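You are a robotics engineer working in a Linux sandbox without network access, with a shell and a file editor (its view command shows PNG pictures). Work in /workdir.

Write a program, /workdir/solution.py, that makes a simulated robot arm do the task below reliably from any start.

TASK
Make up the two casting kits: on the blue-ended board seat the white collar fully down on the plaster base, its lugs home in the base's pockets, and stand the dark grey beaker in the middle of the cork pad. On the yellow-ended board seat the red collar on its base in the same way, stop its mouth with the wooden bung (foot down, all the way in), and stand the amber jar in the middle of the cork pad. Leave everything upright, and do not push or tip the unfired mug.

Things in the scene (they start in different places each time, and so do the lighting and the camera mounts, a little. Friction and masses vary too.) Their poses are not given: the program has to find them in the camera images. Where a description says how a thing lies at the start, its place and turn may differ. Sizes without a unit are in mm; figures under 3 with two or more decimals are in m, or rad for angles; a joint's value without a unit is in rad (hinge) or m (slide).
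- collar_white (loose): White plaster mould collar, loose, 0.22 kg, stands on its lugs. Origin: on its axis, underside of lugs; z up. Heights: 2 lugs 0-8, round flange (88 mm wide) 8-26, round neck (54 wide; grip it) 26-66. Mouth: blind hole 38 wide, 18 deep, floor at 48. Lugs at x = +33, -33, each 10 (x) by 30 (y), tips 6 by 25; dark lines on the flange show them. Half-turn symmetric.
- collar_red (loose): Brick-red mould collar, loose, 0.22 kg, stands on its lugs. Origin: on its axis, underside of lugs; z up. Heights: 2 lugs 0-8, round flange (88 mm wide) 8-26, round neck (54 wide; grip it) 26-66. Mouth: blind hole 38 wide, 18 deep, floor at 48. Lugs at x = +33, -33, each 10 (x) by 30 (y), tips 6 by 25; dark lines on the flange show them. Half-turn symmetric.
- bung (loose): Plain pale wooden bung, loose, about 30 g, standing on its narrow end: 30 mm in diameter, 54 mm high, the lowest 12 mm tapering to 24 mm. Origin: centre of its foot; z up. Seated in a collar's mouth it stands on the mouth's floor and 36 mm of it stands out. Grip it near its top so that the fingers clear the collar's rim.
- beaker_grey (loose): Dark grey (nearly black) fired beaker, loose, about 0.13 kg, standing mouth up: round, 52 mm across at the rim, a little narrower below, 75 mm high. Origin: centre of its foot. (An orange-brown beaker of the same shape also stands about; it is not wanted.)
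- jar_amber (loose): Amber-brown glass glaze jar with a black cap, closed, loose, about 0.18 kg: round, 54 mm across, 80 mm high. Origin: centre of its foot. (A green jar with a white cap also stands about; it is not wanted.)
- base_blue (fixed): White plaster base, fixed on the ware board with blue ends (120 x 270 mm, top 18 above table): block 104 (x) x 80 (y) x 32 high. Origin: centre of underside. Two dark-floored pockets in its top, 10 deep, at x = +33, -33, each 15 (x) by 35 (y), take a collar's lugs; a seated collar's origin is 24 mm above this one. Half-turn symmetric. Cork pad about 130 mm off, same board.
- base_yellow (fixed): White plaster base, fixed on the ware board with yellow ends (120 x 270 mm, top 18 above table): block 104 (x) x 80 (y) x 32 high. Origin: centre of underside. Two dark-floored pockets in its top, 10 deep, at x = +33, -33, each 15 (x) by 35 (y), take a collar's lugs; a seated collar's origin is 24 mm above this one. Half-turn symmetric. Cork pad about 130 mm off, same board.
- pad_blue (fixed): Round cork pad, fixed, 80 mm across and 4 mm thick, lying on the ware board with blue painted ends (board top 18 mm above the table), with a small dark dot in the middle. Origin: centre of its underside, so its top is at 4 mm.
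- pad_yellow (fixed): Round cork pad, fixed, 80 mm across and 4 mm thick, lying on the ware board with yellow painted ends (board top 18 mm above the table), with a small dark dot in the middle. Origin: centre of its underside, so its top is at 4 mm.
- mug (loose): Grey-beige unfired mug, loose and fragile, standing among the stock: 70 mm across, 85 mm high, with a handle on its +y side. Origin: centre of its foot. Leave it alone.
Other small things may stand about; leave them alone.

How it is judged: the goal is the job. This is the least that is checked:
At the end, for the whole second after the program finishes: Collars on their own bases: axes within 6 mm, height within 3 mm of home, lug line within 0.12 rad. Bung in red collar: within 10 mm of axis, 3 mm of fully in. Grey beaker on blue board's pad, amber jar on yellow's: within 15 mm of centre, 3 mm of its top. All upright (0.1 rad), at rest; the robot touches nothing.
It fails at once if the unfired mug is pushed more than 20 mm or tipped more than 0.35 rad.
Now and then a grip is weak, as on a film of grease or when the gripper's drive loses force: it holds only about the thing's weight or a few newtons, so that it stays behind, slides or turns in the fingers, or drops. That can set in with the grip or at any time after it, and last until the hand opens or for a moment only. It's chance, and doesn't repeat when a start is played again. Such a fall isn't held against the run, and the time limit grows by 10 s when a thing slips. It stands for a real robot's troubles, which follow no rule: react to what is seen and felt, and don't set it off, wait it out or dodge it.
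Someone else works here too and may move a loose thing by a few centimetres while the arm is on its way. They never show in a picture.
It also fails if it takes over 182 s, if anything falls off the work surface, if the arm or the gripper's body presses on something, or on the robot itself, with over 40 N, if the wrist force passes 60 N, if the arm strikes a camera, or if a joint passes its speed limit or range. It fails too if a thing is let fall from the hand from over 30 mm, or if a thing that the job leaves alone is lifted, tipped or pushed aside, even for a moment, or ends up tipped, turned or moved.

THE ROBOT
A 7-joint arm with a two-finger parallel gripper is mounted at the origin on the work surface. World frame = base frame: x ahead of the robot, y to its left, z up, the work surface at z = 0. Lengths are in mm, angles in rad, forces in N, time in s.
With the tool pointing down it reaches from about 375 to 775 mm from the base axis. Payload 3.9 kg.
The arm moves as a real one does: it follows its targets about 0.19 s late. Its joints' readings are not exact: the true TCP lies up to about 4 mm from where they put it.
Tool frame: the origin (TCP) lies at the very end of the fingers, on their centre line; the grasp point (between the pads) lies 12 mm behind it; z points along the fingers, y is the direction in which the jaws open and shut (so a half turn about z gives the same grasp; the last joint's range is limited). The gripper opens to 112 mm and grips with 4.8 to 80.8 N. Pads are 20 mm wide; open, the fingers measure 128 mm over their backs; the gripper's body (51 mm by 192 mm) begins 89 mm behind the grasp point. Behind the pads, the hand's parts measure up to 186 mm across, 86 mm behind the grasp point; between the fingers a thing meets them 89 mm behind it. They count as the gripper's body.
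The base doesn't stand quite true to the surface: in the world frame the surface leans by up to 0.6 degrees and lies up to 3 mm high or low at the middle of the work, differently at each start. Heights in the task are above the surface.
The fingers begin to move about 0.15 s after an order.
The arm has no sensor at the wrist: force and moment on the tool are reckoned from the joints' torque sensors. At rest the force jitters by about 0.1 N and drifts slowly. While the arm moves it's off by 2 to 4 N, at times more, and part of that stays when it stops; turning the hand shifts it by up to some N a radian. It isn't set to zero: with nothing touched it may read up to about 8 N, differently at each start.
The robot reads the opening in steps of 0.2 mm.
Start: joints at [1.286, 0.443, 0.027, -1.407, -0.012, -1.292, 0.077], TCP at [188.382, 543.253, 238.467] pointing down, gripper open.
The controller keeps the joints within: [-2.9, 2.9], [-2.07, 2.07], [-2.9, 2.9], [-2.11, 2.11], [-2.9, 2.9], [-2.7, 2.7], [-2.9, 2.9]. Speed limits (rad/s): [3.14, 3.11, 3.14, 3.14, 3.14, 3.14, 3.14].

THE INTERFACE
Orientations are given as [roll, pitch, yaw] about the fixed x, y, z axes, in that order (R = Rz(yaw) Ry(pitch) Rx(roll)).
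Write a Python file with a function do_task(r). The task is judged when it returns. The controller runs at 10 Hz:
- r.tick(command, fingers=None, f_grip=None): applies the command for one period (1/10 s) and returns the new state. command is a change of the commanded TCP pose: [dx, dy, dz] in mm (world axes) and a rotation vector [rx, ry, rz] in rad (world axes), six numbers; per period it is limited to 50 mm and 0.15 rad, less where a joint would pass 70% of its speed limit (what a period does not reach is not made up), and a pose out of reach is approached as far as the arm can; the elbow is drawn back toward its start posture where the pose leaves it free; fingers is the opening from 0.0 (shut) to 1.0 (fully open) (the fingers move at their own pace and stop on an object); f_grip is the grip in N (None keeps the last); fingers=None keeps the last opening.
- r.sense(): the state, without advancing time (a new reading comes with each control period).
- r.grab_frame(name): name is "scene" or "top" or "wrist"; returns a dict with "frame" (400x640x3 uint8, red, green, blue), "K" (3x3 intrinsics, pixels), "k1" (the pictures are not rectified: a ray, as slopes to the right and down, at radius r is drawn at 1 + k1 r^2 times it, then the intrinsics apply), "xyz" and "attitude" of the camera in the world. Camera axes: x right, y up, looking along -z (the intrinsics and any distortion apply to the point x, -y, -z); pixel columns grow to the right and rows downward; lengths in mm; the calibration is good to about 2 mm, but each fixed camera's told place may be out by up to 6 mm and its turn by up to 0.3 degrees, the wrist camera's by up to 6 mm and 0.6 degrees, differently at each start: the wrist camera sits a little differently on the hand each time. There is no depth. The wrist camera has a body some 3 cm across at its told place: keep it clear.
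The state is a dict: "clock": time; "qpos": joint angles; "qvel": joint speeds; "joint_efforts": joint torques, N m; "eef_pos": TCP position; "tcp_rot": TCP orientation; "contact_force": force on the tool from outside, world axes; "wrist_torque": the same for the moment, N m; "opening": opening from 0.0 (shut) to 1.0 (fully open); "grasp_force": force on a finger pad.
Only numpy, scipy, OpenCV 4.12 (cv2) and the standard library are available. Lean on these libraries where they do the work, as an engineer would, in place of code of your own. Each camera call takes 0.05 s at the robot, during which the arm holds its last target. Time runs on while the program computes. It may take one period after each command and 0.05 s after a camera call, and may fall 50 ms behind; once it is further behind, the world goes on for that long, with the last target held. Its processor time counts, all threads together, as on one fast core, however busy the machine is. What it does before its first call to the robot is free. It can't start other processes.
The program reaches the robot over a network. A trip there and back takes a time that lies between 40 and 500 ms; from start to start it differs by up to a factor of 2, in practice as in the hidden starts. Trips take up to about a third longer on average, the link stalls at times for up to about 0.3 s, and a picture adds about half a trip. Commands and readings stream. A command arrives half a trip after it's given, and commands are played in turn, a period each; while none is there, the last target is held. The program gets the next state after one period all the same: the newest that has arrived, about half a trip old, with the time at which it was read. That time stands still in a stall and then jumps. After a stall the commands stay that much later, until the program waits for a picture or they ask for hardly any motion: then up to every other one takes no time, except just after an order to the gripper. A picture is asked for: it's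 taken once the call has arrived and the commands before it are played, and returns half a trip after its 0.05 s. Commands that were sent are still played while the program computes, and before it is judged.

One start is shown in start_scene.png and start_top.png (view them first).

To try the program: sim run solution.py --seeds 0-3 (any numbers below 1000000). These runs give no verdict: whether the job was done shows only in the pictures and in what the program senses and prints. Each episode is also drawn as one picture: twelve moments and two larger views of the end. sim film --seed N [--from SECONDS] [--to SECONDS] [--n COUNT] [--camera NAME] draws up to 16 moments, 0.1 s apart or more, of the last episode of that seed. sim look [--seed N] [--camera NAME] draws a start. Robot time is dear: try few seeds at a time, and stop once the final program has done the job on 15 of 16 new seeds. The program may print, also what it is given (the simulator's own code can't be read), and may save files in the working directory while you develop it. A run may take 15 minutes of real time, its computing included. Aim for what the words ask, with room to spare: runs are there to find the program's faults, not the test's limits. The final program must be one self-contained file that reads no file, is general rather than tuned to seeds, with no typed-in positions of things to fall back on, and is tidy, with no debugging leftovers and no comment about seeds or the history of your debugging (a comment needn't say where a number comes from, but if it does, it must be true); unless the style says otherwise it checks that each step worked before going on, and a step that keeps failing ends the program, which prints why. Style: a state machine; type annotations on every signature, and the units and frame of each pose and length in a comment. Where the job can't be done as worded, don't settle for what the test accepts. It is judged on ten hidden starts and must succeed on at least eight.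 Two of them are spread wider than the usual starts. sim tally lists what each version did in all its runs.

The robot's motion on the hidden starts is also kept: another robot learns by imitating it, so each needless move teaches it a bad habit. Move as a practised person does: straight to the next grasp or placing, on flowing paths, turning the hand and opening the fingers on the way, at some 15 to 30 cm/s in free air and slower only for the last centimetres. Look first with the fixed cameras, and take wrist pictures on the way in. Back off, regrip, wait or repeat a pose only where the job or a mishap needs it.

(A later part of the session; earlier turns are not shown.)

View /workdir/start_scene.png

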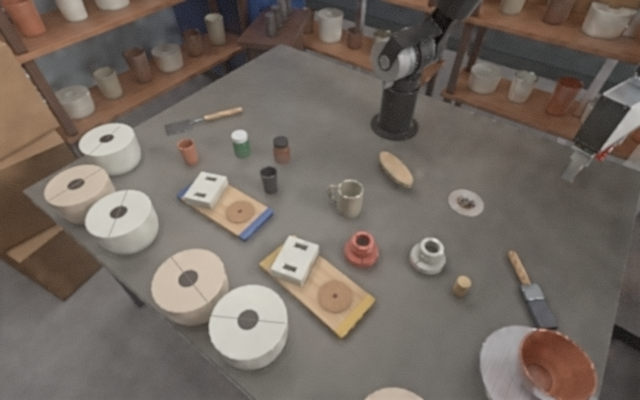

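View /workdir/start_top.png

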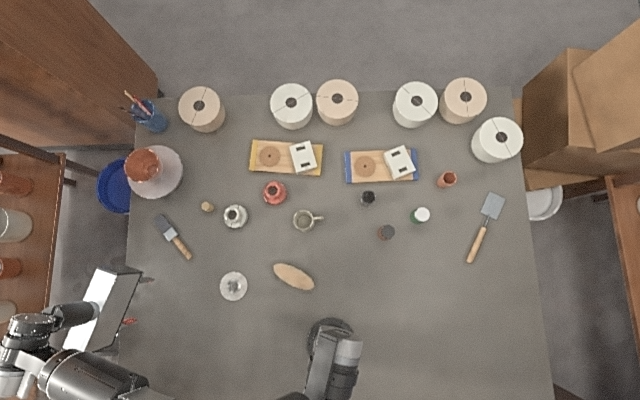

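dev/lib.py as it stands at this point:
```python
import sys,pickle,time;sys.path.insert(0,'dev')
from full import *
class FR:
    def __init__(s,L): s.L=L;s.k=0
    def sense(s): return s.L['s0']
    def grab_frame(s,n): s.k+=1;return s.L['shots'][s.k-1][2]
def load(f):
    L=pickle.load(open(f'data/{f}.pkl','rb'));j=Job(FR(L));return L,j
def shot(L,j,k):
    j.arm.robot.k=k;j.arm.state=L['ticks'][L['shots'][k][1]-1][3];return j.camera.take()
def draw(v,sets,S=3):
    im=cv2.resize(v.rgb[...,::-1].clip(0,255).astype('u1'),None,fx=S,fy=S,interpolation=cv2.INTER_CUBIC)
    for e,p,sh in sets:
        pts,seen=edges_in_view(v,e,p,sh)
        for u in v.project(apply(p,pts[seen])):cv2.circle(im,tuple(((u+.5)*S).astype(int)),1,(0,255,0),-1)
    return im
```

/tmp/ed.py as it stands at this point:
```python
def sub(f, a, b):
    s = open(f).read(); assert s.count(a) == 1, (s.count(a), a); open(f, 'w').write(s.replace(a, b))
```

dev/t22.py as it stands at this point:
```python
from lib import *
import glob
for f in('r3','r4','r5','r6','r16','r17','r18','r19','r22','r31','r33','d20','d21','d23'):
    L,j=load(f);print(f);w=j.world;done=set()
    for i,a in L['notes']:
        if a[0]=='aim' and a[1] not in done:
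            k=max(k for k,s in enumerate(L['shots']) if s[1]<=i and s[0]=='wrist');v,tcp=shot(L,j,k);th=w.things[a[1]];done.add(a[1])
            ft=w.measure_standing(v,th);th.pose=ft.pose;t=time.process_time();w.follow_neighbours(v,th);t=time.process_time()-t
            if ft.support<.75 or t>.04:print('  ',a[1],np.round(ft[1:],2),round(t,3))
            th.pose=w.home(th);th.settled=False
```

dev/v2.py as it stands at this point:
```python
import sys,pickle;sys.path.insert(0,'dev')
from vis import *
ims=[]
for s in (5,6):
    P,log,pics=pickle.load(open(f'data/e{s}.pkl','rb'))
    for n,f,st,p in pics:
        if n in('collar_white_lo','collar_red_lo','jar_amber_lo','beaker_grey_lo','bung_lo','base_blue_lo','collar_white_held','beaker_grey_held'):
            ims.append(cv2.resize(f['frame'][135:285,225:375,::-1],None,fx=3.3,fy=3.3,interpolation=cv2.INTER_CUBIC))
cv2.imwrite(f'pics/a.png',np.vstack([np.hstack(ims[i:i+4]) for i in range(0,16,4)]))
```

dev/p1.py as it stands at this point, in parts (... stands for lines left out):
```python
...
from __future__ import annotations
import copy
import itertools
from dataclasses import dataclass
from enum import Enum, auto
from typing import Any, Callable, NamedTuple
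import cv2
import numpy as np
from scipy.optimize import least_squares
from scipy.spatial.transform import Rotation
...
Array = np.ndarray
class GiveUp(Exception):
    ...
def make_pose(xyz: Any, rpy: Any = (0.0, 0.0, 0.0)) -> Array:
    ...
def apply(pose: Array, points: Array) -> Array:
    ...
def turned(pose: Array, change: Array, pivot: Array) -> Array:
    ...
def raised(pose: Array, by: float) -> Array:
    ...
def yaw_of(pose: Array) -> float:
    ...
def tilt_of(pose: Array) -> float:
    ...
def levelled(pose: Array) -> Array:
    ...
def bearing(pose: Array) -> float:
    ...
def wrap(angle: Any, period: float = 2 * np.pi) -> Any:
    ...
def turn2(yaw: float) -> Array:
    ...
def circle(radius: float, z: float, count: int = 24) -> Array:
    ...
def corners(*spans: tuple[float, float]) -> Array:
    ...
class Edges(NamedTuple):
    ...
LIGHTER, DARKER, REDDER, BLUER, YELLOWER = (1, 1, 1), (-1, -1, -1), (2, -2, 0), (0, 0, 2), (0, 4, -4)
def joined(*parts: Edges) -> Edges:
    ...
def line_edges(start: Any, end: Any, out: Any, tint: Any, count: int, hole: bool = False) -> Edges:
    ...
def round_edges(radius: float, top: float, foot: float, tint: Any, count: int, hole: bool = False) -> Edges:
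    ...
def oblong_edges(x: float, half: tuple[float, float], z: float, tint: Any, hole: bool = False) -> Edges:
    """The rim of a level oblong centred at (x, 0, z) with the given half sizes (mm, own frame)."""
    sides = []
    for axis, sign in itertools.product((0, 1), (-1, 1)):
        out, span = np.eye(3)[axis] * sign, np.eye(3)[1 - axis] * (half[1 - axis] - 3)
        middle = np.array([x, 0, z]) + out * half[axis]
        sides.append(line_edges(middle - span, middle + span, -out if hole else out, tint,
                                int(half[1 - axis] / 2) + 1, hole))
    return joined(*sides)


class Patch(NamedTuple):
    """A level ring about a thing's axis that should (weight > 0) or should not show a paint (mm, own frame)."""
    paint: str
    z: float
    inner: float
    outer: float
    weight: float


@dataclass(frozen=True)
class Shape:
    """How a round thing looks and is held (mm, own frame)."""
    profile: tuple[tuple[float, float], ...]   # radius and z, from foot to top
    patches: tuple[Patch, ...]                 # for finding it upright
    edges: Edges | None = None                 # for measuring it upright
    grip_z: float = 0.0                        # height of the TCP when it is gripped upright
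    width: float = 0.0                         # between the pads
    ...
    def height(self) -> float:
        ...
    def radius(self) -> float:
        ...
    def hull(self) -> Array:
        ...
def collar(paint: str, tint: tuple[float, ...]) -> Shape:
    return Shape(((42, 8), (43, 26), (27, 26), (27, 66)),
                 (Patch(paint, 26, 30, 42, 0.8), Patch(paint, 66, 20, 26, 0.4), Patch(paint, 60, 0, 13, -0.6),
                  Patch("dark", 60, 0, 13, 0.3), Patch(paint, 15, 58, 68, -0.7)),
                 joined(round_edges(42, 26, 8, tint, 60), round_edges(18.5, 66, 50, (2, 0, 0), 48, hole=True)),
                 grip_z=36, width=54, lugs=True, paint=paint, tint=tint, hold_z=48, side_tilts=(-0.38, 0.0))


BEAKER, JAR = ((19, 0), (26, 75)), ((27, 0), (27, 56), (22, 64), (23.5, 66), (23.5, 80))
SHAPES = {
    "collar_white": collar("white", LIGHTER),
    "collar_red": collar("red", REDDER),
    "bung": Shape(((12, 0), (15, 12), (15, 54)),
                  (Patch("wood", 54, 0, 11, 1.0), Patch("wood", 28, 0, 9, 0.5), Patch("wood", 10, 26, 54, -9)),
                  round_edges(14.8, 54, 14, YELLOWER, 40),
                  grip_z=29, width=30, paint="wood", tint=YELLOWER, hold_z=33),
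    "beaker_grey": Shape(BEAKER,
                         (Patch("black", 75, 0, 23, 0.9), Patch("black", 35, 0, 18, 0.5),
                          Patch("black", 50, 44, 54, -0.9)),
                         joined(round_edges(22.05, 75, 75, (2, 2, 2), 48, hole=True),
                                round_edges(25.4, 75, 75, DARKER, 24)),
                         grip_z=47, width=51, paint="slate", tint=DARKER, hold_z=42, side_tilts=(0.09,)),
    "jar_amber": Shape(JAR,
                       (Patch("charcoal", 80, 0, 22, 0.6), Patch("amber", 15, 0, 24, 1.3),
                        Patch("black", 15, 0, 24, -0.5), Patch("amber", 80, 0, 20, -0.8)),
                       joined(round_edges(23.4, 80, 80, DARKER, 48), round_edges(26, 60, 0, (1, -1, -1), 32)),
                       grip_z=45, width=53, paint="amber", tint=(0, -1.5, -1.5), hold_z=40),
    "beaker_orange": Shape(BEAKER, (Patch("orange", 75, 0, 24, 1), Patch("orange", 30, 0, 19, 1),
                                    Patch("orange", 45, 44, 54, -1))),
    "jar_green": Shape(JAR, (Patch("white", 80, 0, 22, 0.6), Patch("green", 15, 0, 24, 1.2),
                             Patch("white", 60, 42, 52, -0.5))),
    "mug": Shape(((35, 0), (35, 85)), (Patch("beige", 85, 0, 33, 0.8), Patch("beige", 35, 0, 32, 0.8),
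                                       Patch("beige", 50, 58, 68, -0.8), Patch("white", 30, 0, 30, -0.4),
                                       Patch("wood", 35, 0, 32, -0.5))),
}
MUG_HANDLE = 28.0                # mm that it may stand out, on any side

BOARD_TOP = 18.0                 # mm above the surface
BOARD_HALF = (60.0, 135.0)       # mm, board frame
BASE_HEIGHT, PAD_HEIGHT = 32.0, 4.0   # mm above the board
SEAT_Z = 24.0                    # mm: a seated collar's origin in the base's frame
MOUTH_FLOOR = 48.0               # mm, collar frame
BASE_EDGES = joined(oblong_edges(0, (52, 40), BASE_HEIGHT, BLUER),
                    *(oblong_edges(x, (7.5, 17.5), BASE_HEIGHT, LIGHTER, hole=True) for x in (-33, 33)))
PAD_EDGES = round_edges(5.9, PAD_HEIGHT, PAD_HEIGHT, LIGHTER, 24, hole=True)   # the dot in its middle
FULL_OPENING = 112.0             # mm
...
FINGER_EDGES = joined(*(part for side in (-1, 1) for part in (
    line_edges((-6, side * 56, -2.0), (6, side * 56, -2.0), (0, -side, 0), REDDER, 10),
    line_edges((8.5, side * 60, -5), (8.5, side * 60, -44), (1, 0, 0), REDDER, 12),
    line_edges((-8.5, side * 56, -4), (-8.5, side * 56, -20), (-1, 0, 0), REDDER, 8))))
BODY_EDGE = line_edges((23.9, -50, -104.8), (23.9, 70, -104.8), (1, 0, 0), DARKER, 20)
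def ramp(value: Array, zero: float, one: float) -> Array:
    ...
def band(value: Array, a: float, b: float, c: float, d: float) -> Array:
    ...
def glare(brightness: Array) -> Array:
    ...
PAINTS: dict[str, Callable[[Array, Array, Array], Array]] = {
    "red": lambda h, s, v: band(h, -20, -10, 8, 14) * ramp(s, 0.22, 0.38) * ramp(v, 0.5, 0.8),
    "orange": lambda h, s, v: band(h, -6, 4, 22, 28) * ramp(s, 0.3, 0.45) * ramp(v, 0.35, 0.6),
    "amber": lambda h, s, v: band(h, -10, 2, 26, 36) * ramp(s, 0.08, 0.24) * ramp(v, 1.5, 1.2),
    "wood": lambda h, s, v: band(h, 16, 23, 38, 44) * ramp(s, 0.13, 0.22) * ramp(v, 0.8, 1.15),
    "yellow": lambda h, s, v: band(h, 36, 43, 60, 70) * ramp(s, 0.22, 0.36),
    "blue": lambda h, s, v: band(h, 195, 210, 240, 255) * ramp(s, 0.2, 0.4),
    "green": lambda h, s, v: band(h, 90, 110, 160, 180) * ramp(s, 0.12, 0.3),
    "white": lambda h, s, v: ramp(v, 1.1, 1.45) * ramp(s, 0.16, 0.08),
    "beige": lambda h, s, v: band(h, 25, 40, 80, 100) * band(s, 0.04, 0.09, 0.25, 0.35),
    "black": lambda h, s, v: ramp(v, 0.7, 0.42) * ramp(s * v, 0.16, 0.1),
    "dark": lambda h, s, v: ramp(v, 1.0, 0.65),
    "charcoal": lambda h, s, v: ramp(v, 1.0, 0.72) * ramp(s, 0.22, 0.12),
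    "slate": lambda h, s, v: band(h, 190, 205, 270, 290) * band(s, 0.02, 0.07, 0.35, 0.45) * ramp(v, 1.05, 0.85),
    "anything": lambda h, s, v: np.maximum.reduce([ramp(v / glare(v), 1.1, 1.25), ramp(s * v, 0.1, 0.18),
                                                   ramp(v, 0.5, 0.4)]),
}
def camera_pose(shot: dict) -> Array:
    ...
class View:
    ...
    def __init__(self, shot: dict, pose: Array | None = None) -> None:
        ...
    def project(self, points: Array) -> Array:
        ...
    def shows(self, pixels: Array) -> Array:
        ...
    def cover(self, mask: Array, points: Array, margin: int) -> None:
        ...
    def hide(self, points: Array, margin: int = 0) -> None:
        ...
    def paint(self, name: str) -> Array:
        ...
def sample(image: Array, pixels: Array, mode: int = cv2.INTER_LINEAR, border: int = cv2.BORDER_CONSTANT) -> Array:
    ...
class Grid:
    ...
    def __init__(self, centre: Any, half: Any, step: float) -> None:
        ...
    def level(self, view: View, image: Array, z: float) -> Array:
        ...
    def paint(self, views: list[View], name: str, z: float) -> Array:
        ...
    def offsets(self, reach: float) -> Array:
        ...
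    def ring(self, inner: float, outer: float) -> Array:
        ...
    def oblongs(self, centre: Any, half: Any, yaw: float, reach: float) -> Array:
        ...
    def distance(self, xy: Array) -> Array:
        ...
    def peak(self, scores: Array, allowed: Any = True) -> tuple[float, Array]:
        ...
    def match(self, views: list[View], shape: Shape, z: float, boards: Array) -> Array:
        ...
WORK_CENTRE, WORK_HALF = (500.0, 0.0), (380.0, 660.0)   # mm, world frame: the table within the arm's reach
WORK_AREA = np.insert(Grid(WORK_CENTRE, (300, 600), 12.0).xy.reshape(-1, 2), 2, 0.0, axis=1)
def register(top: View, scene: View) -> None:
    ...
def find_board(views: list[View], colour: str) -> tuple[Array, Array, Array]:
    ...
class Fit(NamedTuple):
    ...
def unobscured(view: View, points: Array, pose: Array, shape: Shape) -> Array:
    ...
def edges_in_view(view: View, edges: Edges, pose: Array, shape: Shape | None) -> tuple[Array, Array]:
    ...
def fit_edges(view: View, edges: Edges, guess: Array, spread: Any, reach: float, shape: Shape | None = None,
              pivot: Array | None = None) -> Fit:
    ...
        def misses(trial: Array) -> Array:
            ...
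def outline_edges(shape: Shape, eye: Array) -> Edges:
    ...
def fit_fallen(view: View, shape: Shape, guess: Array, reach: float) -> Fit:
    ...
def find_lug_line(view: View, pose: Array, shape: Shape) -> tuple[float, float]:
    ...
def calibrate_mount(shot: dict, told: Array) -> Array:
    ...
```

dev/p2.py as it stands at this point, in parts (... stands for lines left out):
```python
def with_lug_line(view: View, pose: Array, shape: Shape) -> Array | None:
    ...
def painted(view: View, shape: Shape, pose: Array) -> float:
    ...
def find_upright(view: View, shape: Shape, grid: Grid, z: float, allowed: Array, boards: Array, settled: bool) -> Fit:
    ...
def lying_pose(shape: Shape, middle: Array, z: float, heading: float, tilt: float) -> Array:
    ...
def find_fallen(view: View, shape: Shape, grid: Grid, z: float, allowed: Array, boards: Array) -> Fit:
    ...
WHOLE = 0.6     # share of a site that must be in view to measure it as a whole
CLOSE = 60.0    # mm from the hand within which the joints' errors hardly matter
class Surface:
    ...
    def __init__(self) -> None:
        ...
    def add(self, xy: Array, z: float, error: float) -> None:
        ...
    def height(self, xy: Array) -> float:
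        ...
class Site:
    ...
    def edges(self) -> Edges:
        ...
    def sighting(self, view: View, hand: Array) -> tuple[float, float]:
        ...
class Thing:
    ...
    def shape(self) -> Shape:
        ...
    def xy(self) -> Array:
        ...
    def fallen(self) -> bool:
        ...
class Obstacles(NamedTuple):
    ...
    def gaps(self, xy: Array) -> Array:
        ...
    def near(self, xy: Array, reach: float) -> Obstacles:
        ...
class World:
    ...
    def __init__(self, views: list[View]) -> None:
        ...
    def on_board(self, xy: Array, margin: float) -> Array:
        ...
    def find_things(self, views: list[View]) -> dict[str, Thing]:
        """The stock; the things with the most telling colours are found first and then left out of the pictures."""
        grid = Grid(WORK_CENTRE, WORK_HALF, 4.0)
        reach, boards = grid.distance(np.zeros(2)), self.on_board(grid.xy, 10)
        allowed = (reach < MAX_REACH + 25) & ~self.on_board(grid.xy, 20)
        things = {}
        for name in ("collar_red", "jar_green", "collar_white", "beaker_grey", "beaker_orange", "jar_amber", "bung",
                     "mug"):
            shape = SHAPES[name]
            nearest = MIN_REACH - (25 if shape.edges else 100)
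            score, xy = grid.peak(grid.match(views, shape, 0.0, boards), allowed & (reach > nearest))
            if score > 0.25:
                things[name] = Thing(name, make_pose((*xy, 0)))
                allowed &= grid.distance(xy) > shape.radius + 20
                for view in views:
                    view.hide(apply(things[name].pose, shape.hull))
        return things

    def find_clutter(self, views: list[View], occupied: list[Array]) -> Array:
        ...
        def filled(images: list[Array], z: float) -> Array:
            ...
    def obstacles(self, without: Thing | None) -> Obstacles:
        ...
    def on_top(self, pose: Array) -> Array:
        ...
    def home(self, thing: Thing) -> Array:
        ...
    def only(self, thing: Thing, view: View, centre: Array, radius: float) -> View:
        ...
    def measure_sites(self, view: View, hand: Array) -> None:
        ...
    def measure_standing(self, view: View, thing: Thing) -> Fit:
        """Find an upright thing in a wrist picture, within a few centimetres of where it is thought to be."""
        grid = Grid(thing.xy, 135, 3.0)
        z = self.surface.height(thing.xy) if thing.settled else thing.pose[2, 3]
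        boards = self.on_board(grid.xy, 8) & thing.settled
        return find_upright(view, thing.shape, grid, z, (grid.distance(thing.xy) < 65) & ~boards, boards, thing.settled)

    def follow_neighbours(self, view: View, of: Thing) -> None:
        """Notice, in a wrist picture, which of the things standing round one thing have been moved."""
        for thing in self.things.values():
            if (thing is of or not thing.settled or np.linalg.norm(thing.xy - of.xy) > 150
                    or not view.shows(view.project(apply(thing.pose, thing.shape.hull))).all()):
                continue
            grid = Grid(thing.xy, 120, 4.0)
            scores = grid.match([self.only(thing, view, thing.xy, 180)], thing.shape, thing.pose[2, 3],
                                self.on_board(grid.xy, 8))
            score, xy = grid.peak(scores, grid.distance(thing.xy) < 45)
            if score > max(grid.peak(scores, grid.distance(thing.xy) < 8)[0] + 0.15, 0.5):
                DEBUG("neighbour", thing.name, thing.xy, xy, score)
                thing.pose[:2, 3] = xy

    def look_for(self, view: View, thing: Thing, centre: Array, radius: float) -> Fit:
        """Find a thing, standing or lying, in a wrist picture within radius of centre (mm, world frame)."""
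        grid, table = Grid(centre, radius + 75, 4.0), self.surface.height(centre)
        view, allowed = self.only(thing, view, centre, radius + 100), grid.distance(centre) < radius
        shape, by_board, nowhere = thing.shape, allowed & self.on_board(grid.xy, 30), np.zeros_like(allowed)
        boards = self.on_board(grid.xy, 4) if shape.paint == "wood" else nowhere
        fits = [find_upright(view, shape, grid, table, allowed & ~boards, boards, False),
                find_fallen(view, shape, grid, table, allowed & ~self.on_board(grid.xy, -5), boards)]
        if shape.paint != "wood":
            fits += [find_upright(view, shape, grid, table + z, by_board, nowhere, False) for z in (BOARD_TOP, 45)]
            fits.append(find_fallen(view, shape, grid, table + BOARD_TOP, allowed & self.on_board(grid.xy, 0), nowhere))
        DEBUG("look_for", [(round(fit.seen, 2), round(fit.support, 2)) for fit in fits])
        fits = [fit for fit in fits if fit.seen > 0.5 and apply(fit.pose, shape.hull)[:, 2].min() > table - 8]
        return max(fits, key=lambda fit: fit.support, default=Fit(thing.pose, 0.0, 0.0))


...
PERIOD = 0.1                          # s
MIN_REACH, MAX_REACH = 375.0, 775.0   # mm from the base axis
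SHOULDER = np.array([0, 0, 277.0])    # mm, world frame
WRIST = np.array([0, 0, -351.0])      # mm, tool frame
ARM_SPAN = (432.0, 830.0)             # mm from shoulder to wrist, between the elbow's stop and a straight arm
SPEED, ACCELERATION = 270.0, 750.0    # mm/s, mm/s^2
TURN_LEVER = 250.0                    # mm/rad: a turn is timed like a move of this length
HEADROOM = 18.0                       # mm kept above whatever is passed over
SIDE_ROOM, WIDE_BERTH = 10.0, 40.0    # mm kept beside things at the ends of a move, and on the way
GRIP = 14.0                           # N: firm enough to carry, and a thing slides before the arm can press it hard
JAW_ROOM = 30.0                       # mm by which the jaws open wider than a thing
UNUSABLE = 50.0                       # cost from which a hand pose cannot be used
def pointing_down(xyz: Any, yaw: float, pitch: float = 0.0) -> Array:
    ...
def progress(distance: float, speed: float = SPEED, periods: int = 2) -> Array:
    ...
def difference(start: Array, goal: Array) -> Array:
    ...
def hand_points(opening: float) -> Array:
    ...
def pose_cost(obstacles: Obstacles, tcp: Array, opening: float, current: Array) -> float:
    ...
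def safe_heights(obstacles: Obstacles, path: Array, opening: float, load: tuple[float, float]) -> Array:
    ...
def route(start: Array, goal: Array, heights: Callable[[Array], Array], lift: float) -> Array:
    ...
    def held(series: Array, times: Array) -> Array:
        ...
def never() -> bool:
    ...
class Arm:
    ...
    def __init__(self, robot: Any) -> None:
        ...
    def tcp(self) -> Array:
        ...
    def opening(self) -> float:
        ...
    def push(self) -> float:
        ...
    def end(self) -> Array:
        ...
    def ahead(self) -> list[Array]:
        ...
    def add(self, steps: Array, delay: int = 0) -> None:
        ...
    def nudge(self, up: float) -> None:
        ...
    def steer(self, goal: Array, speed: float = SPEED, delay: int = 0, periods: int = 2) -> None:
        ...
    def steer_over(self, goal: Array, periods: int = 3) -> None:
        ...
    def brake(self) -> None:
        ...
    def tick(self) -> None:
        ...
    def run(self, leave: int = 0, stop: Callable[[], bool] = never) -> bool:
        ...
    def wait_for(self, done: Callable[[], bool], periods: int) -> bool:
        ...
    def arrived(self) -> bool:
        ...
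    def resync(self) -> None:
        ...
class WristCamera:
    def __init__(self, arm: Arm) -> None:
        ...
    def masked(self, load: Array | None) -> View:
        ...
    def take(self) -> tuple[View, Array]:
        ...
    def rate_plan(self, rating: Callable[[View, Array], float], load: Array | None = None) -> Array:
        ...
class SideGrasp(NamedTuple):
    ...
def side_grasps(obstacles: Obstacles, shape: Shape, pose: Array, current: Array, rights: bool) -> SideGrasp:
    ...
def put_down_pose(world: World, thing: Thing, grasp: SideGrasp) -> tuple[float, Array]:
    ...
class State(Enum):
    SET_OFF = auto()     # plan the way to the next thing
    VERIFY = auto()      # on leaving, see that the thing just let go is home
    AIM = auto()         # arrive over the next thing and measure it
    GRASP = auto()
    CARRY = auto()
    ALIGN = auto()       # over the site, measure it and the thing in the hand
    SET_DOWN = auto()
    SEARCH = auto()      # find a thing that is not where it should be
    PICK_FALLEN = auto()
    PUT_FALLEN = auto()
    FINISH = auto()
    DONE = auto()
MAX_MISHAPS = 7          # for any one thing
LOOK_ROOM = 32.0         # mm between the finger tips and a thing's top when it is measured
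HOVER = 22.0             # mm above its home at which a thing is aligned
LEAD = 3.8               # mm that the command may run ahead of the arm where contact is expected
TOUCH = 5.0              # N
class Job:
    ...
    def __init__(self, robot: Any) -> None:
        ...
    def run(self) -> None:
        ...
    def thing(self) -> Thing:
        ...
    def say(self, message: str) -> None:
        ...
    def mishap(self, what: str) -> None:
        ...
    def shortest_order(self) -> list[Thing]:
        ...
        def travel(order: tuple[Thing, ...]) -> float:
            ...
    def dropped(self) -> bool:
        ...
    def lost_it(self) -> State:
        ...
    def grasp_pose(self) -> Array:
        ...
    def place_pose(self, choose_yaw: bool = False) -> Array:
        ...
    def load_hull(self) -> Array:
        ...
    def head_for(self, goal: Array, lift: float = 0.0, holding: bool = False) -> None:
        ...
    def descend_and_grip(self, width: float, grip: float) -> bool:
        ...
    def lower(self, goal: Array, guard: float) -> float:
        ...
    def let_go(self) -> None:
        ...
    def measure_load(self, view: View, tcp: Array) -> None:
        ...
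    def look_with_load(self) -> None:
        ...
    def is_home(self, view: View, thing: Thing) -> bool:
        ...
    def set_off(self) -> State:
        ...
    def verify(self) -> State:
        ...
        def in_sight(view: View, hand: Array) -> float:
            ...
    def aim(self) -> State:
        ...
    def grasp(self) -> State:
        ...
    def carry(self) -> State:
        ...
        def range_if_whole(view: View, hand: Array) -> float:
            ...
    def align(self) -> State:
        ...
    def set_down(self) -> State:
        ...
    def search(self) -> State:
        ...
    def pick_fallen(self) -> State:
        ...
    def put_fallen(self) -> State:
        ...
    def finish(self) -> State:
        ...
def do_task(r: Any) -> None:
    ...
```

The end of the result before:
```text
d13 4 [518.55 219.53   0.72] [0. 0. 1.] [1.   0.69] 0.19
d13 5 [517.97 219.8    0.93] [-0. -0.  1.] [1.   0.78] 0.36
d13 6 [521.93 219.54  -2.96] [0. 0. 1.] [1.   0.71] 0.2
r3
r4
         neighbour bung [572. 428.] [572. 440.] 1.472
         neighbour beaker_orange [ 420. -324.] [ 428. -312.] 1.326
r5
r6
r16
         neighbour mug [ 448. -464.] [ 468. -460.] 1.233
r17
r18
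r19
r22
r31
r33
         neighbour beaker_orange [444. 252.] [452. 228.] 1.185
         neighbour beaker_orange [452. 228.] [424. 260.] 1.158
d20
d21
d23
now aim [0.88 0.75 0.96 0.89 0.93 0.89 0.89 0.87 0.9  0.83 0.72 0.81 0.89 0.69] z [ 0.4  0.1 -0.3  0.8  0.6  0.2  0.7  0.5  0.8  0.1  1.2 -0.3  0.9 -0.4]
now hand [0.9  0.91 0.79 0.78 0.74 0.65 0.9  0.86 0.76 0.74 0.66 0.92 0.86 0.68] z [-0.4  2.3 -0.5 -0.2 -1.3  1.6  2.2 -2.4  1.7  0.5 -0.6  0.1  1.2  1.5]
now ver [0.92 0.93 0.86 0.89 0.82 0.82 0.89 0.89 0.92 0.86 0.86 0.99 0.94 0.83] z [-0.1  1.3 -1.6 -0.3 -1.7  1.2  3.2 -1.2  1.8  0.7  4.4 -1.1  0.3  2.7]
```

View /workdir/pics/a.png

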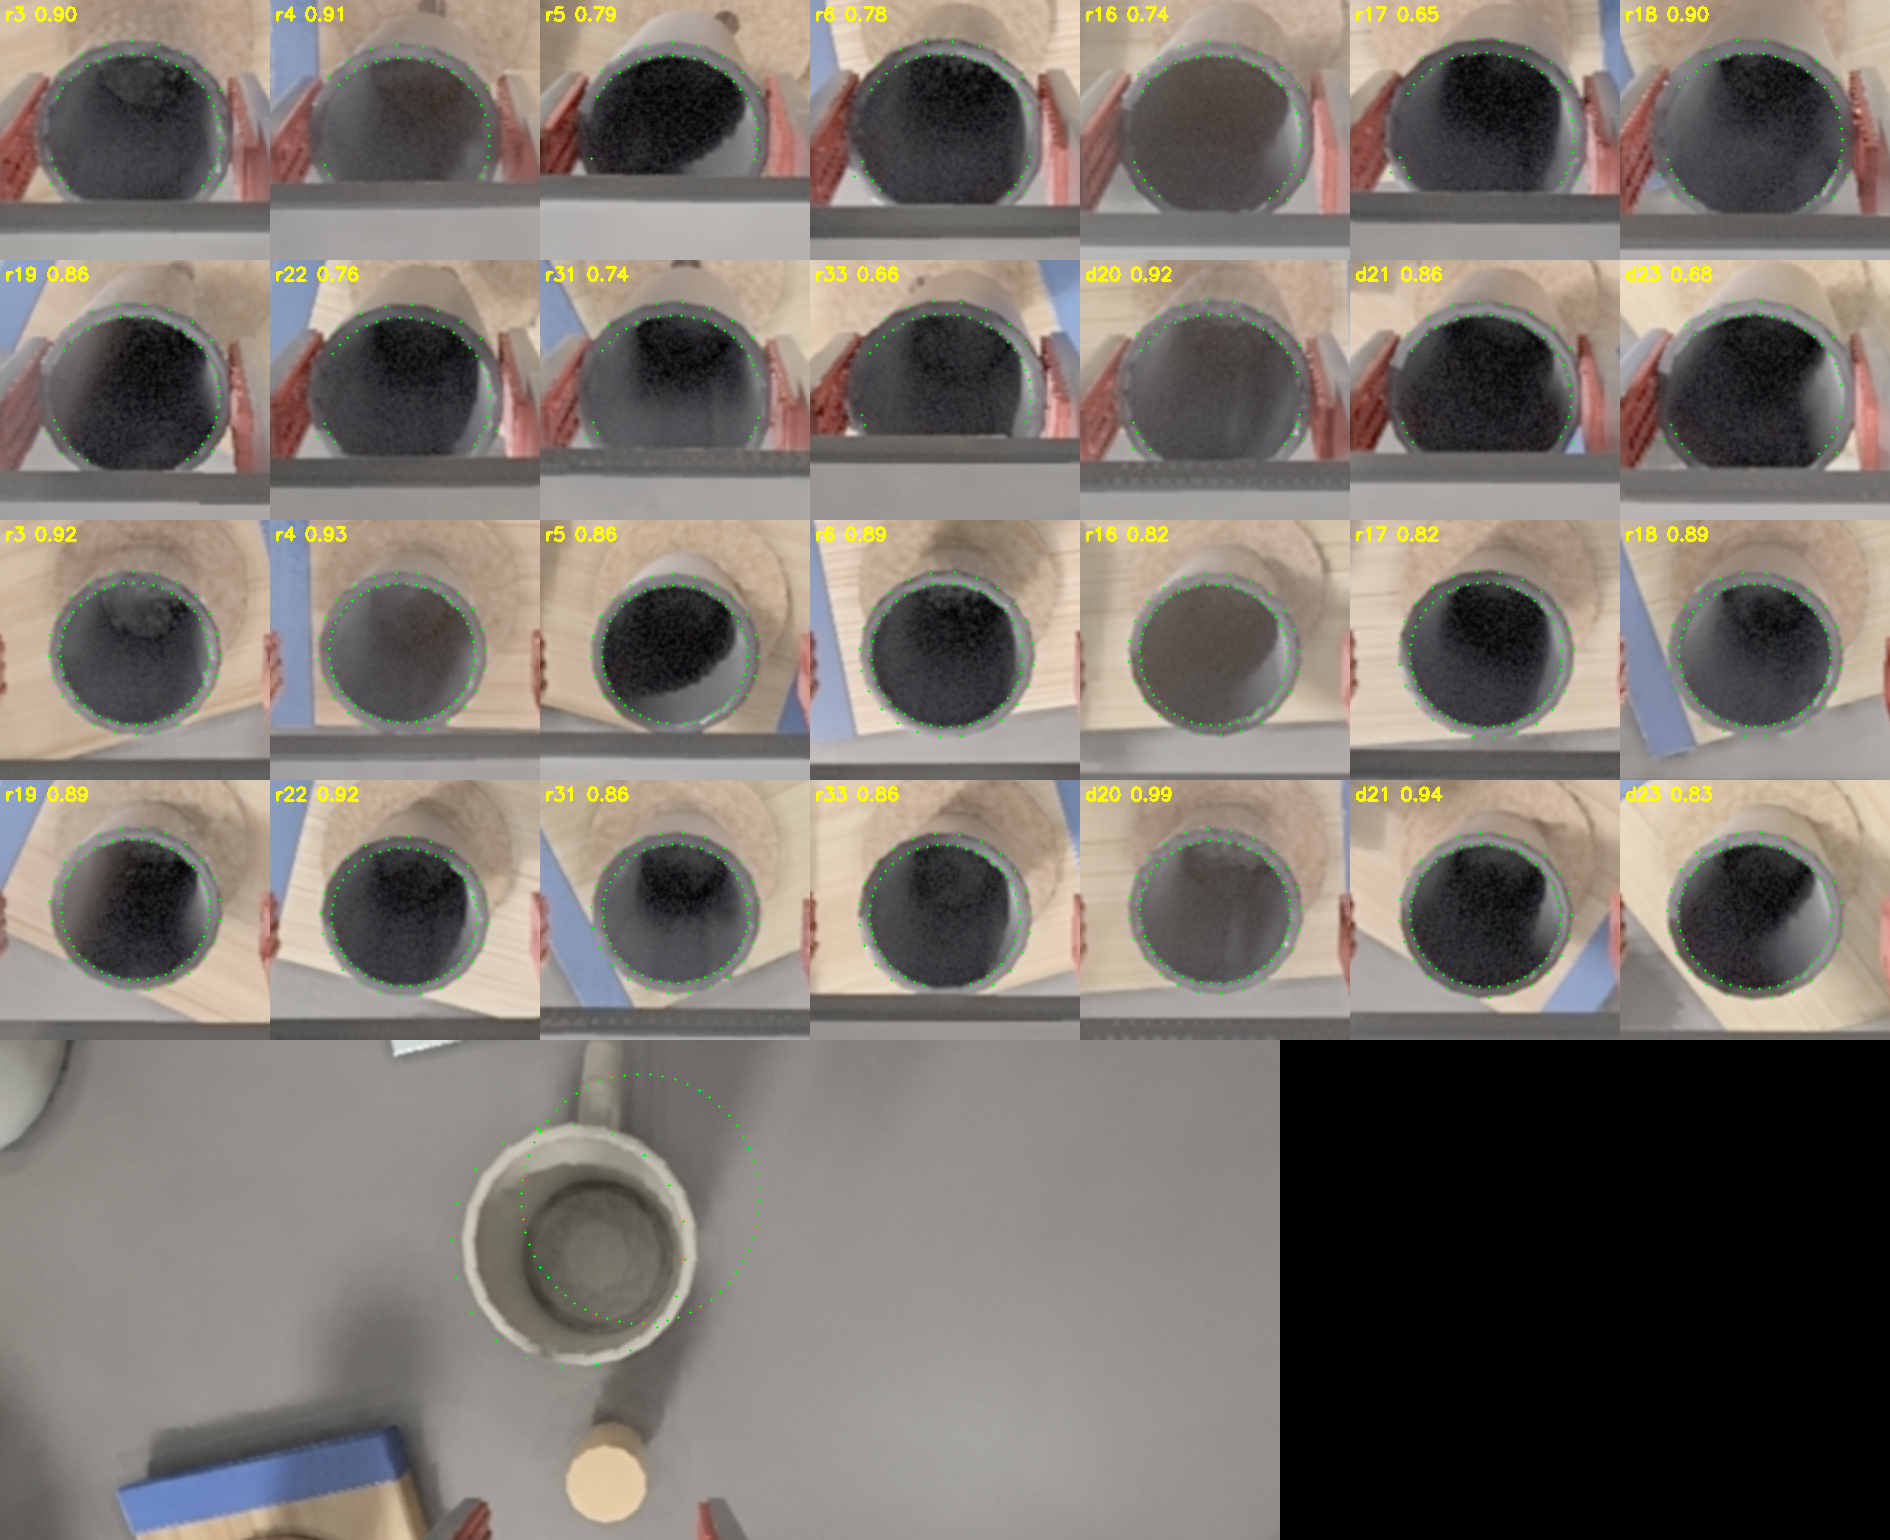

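```bash
cd /workdir && cat > dev/t23.py <<'EOF'
from lib import *
import glob,full
full.DEBUG=lambda *a:None
ED=dict(beaker_orange=round_edges(22.05,75,75,(1,2,1),48,True),mug=joined(round_edges(30.5,85,85,LIGHTER,48,True),round_edges(33.5,85,85,LIGHTER,24)),jar_green=round_edges(23.4,80,80,LIGHTER,48))
ims=[]
for f in('r3','r4','r5','r6','r16','r17','r18','r19','r22','r31','r33','d20','d21','d23'):
    L,j=load(f);w=j.world;done=set()
    for i,a in L['notes']:
        if a[0]=='aim' and a[1] not in done:
            k=max(k for k,s in enumerate(L['shots']) if s[1]<=i and s[0]=='wrist');v,tcp=shot(L,j,k);th=w.things[a[1]];done.add(a[1]);th.pose=make_pose(a[3])
            for n,e in ED.items():
                o=w.things[n];sh=o.shape
                if np.linalg.norm(o.xy-th.xy)<150 and edges_in_view(v,e,o.pose,None)[1].mean()>.5:
                    import dataclasses
                    g=Grid(o.xy,120,3.);s2=dataclasses.replace(sh,edges=e);u=w.only(o,v,o.xy,180)
                    ft=find_upright(u,s2,g,a[3][2],g.distance(o.xy)<45,w.on_board(g.xy,8),True)
                    im=draw(v,[(e,ft.pose,None),(round_edges(sh.profile[-1][0],sh.height,sh.height,LIGHTER,8,True),o.pose,None)],2);im=cv2.getRectSubPix(im,(310,300),tuple((v.project(o.pose[:3,3]+[0,0,70])*2).tolist()));cv2.putText(im,f'{f} {ft.seen:.1f} {ft.support:.2f} {np.linalg.norm(ft.pose[:2,3]-o.xy):.0f} z{ft.pose[2,3]-a[3][2]:.0f}',(5,20),0,.6,(0,255,255),2);ims.append(im)
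            th.pose=w.home(th)
while len(ims)%6: ims.append(ims[0]*0)
cv2.imwrite('pics/a.png',np.vstack([np.hstack(ims[i:i+6]) for i in range(0,len(ims),6)]))
EOF
python3 dev/t23.py
```

View /workdir/pics/a.png

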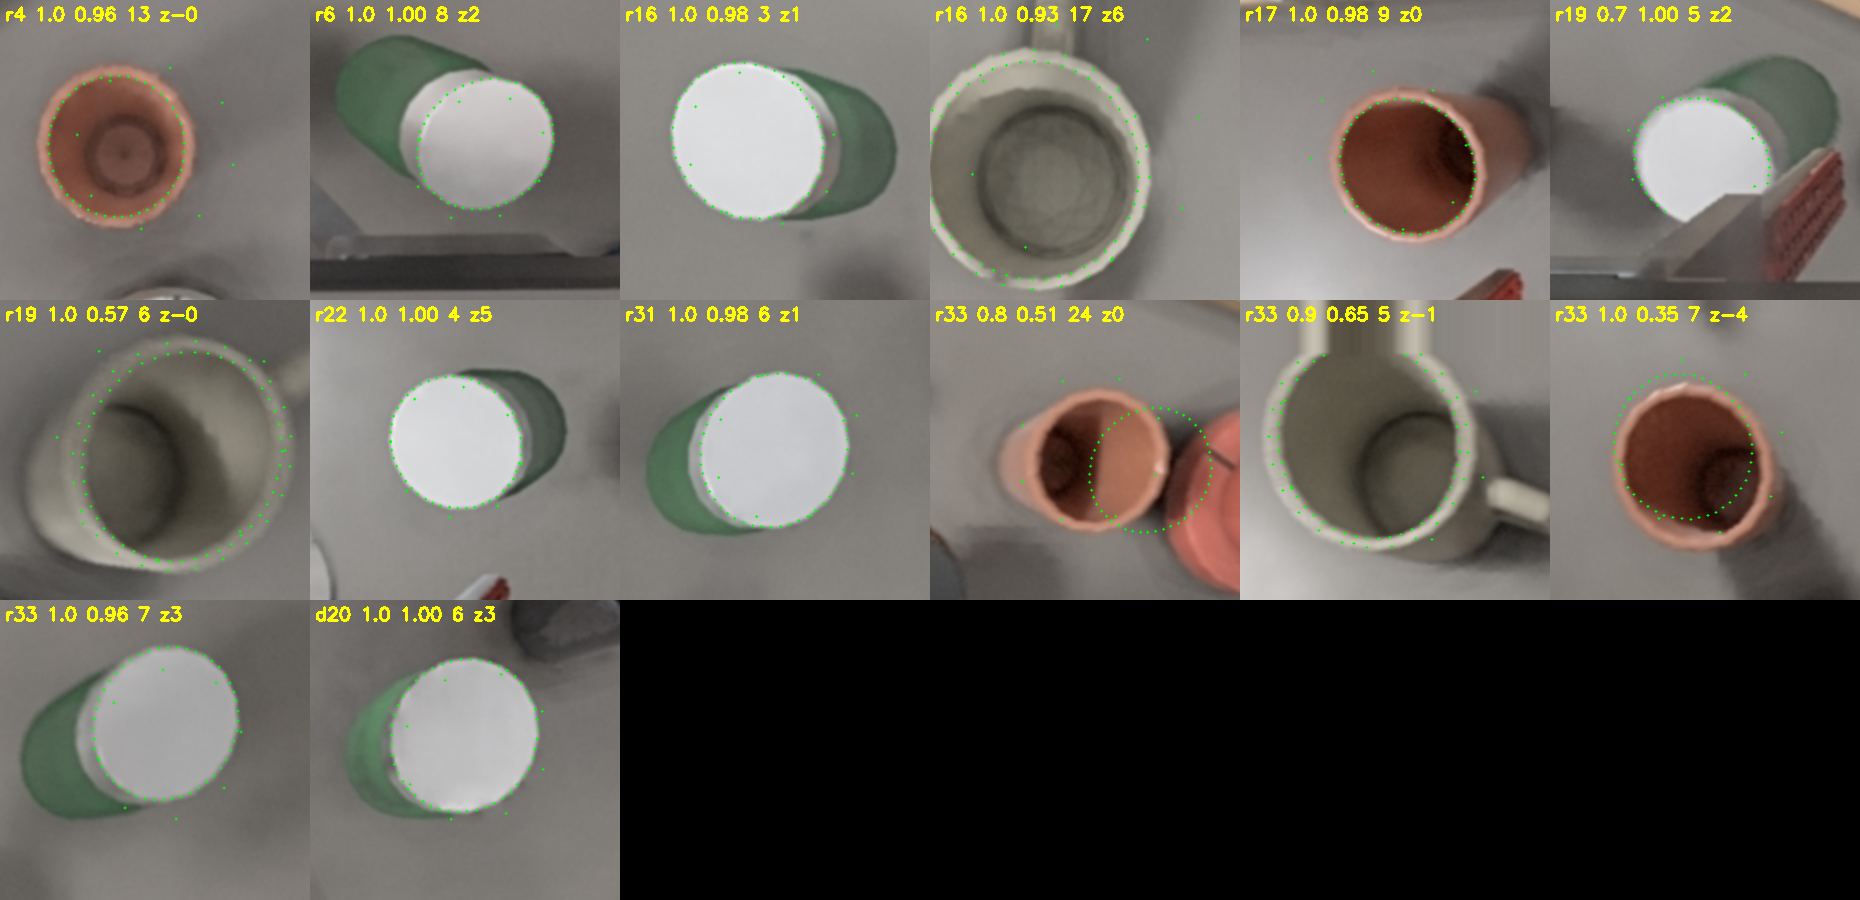

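```bash
cd /workdir && cat > /tmp/e6.py <<'EOF'
import sys; sys.path.insert(0,'/tmp')
from ed import sub
p1,p2='dev/p1.py','dev/p2.py'
s=open(p1).read()
a=s.index('    "beaker_orange": Shape'); b=s.index("MUG_HANDLE =")
s=s[:a]+'''    "beaker_orange": Shape(BEAKER,
                           (Patch("orange", 75, 0, 24, 1), Patch("orange", 30, 0, 19, 1),
                            Patch("orange", 45, 44, 54, -1)),
                           round_edges(22.05, 75, 75, LIGHTER, 48, hole=True)),
    "jar_green": Shape(JAR,
                       (Patch("white", 80, 0, 22, 0.6), Patch("green", 15, 0, 24, 1.2),
                        Patch("white", 60, 42, 52, -0.5)),
                       round_edges(23.4, 80, 80, LIGHTER, 48)),
    "mug": Shape(((35, 0), (35, 85)),
                 (Patch("beige", 85, 0, 33, 0.8), Patch("beige", 35, 0, 32, 0.8), Patch("beige", 50, 58, 68, -0.8),
                  Patch("white", 30, 0, 30, -0.4), Patch("wood", 35, 0, 32, -0.5)),
                 joined(round_edges(30.8, 85, 85, LIGHTER, 48, hole=True), round_edges(34, 85, 85, LIGHTER, 24))),
}
'''+s[b:]
open(p1,'w').write(s)
sub(p1,"    edges: Edges | None = None                 # for","    edges: Edges                               # for")
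sub(p1,"    width: float = 0.0                         # between the pads","    width: float = 0.0                         # between the pads; 0 for things that are never gripped")
sub(p1,"MUG_HANDLE = 28.0 ","MUG_HANDLE = 30.0 ")
sub(p2,"(25 if shape.edges else 100)","(25 if shape.width else 100)")
s=open(p2).read()
a=s.index('    def follow_neighbours'); b=s.index("    def look_for")
s=s[:a]+'''    def follow_neighbours(self, view: View, of: Thing) -> None:
        """Correct, from a wrist picture, the places of the things standing round one thing: they may have been moved."""
        for thing in self.things.values():
            if (thing is not of and thing.settled and np.linalg.norm(thing.xy - of.xy) < 150
                    and edges_in_view(view, thing.shape.edges, thing.pose, thing.shape)[1].mean() > 0.5):
                fit = self.measure_standing(self.only(thing, view, thing.xy, 180), thing)
                DEBUG("neighbour", thing.name, thing.xy, fit.pose[:2, 3], fit[1:])
                if fit.support > 0.7:
                    thing.pose[:2, 3] = fit.pose[:2, 3]

'''+s[b:]
open(p2,'w').write(s)
EOF
python3 /tmp/e6.py; cat dev/p1.py dev/p2.py dev/tail.py > dev/full.py; python3 dev/t22.py; python3 dev/t19.py | tail -9 | cut -c1-100
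cat > dev/build.sh <<'EOF'
#!/bin/bash
cd /workdir; cat dev/p1.py dev/p2.py | grep -v '^ *DEBUG(' > solution.py
EOF
chmod +x dev/build.sh; dev/build.sh; awk 'length>120{print FILENAME": "FNR": "length}' solution.py; python3 -m pyflakes solution.py; python3 - <<'EOF'
import ast,re
src=open('solution.py').read();t=ast.parse(src)
for n in ast.walk(t):
    if isinstance(n,ast.FunctionDef):
        if n.returns is None or any(a.annotation is None and a.arg!='self' for a in n.args.args):print('unannotated',n.name)
        if not ast.get_docstring(n):print('nodoc',n.name,end='; ')
names={n.name for n in ast.walk(t) if isinstance(n,(ast.FunctionDef,ast.ClassDef))}|{n.id for n in ast.walk(t) if isinstance(n,ast.Name)}
print('\nonce:',[n for n in names if len(re.findall(r'\b'+n+r'\b',src))==1])
EOF
```

```text
r3
r4
         neighbour bung [572. 428.] [571.54 437.73] [1.   0.95]
         neighbour beaker_orange [ 420. -324.] [ 427.54 -313.83] [1.   0.98]
r5
r6
         neighbour jar_green [632. 368.] [633.16 375.39] [1.   0.98]
r16
         neighbour jar_green [468. 196.] [468.5  198.96] [1.   0.98]
         neighbour mug [ 448. -464.] [ 464.42 -459.26] [1.   0.96]
r17
         neighbour beaker_orange [504. 248.] [498.56 254.45] [1.  0.1]
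r18
r19
         neighbour bung [540. 388.] [539.17 385.98] [1.   0.97]
         neighbour jar_green [468.  88.] [469.69  83.19] [0.71 1.  ]
         neighbour mug [ 560. -360.] [ 554.2  -360.09] [1.   0.64]
   collar_white [0.88 0.83] 0.041
r22
         neighbour jar_green [364. 324.] [366.25 326.7 ] [1. 1.]
         neighbour jar_amber [472. 352.] [475.31 359.76] [0.61 0.9 ]
r31
         neighbour collar_red [464. 188.] [458.27 191.88] [0.54 0.95]
         neighbour bung [ 520. -300.] [ 516.38 -299.87] [0.95 0.97]
         neighbour jar_green [ 572. -412.] [ 572.38 -406.38] [1.   0.98]
r33
         neighbour beaker_orange [444. 252.] [442.44 233.74] [0.85 0.46]
         neighbour mug [436. 412.] [433.86 417.87] [0.86 0.69]
   jar_amber [0.78 0.84] 0.082
         neighbour beaker_orange [444. 252.] [436.64 253.67] [1.   0.29]
         neighbour jar_green [ 568. -380.] [ 574.6  -378.48] [1.   0.94]
d20
         neighbour jar_green [524. 348.] [521.25 353.14] [1. 1.]
d21
d23
         neighbour bung [452. -16.] [453.32 -13.29] [1. 1.]
collar_red min true 0.57 [(0.27, 0.57, 20, 'beaker_grey+0'), (0.31, 0.61, 18, 'beaker_grey+9'), (0.3
jar_green min true 0.6 [(0.19, 0.6, 22, (792.0, 112.0)), (0.2, 0.62, 6, 'collar_white+46'), (0.25, 0
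collar_white min true 0.91 [(0.37, 0.94, 34, (208.0, 336.0)), (0.41, 1.06, 20, (204.0, 332.0)), (0.4
beaker_grey min true 0.76 [(0.15, 0.82, 14, 'jar_amber+6'), (0.27, 0.82, 1, 'jar_amber+4'), (0.31, 0
beaker_orange min true 0.7 [(0.15, 0.7, 15, (524.0, 604.0)), (0.2, 0.78, 34, (524.0, 604.0)), (0.22,
jar_amber min true 0.78 [(0.2, 0.95, 22, (324.0, -572.0)), (0.22, 1.25, 8, (488.0, 628.0)), (0.31, 1
bung min true 0.76 [(0.42, 0.9, 11, (300.0, -520.0)), (0.42, 0.96, 9, (352.0, 516.0)), (0.43, 0.76, 
mug min true 0.63 [(0.22, 0.88, 16, 'mug+46'), (0.3, 0.82, 35, (340.0, -524.0)), (0.31, 0.75, 15, (6
0.5183844280000045 [ 5.19  8.25 32.55] [ 5.19  9.34 36.18] [-1.8  -1.01] [4.62 4.21] [11.25 11.25]
solution.py: 563: 121
solution.py: 852: 121
solution.py:1502:9: local variable 'thing' is assigned to but never used
nodoc joined; nodoc collar; nodoc ramp; nodoc band; nodoc never; nodoc do_task; nodoc height; nodoc radius; nodoc __init__; nodoc __init__; nodoc paint; nodoc distance; nodoc __init__; nodoc height; nodoc edges; nodoc shape; nodoc fallen; nodoc __init__; nodoc held; nodoc __init__; nodoc wait_for; nodoc arrived; nodoc __init__; nodoc __init__; nodoc run; nodoc thing; nodoc say; nodoc mishap; nodoc dropped; nodoc let_go; nodoc set_off; nodoc verify; nodoc aim; nodoc grasp; nodoc carry; nodoc align; nodoc set_down; nodoc pick_fallen; nodoc put_fallen; nodoc misses; nodoc filled; nodoc travel; nodoc in_sight; nodoc range_if_whole; 
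once: ['do_task', 'getattr', 'search', 'Exception', 'enumerate', 'align', 'finish', 'set_off', 'sorted', 'aim', 'verify', 'put_fallen', 'pick_fallen', 'set_down']
```

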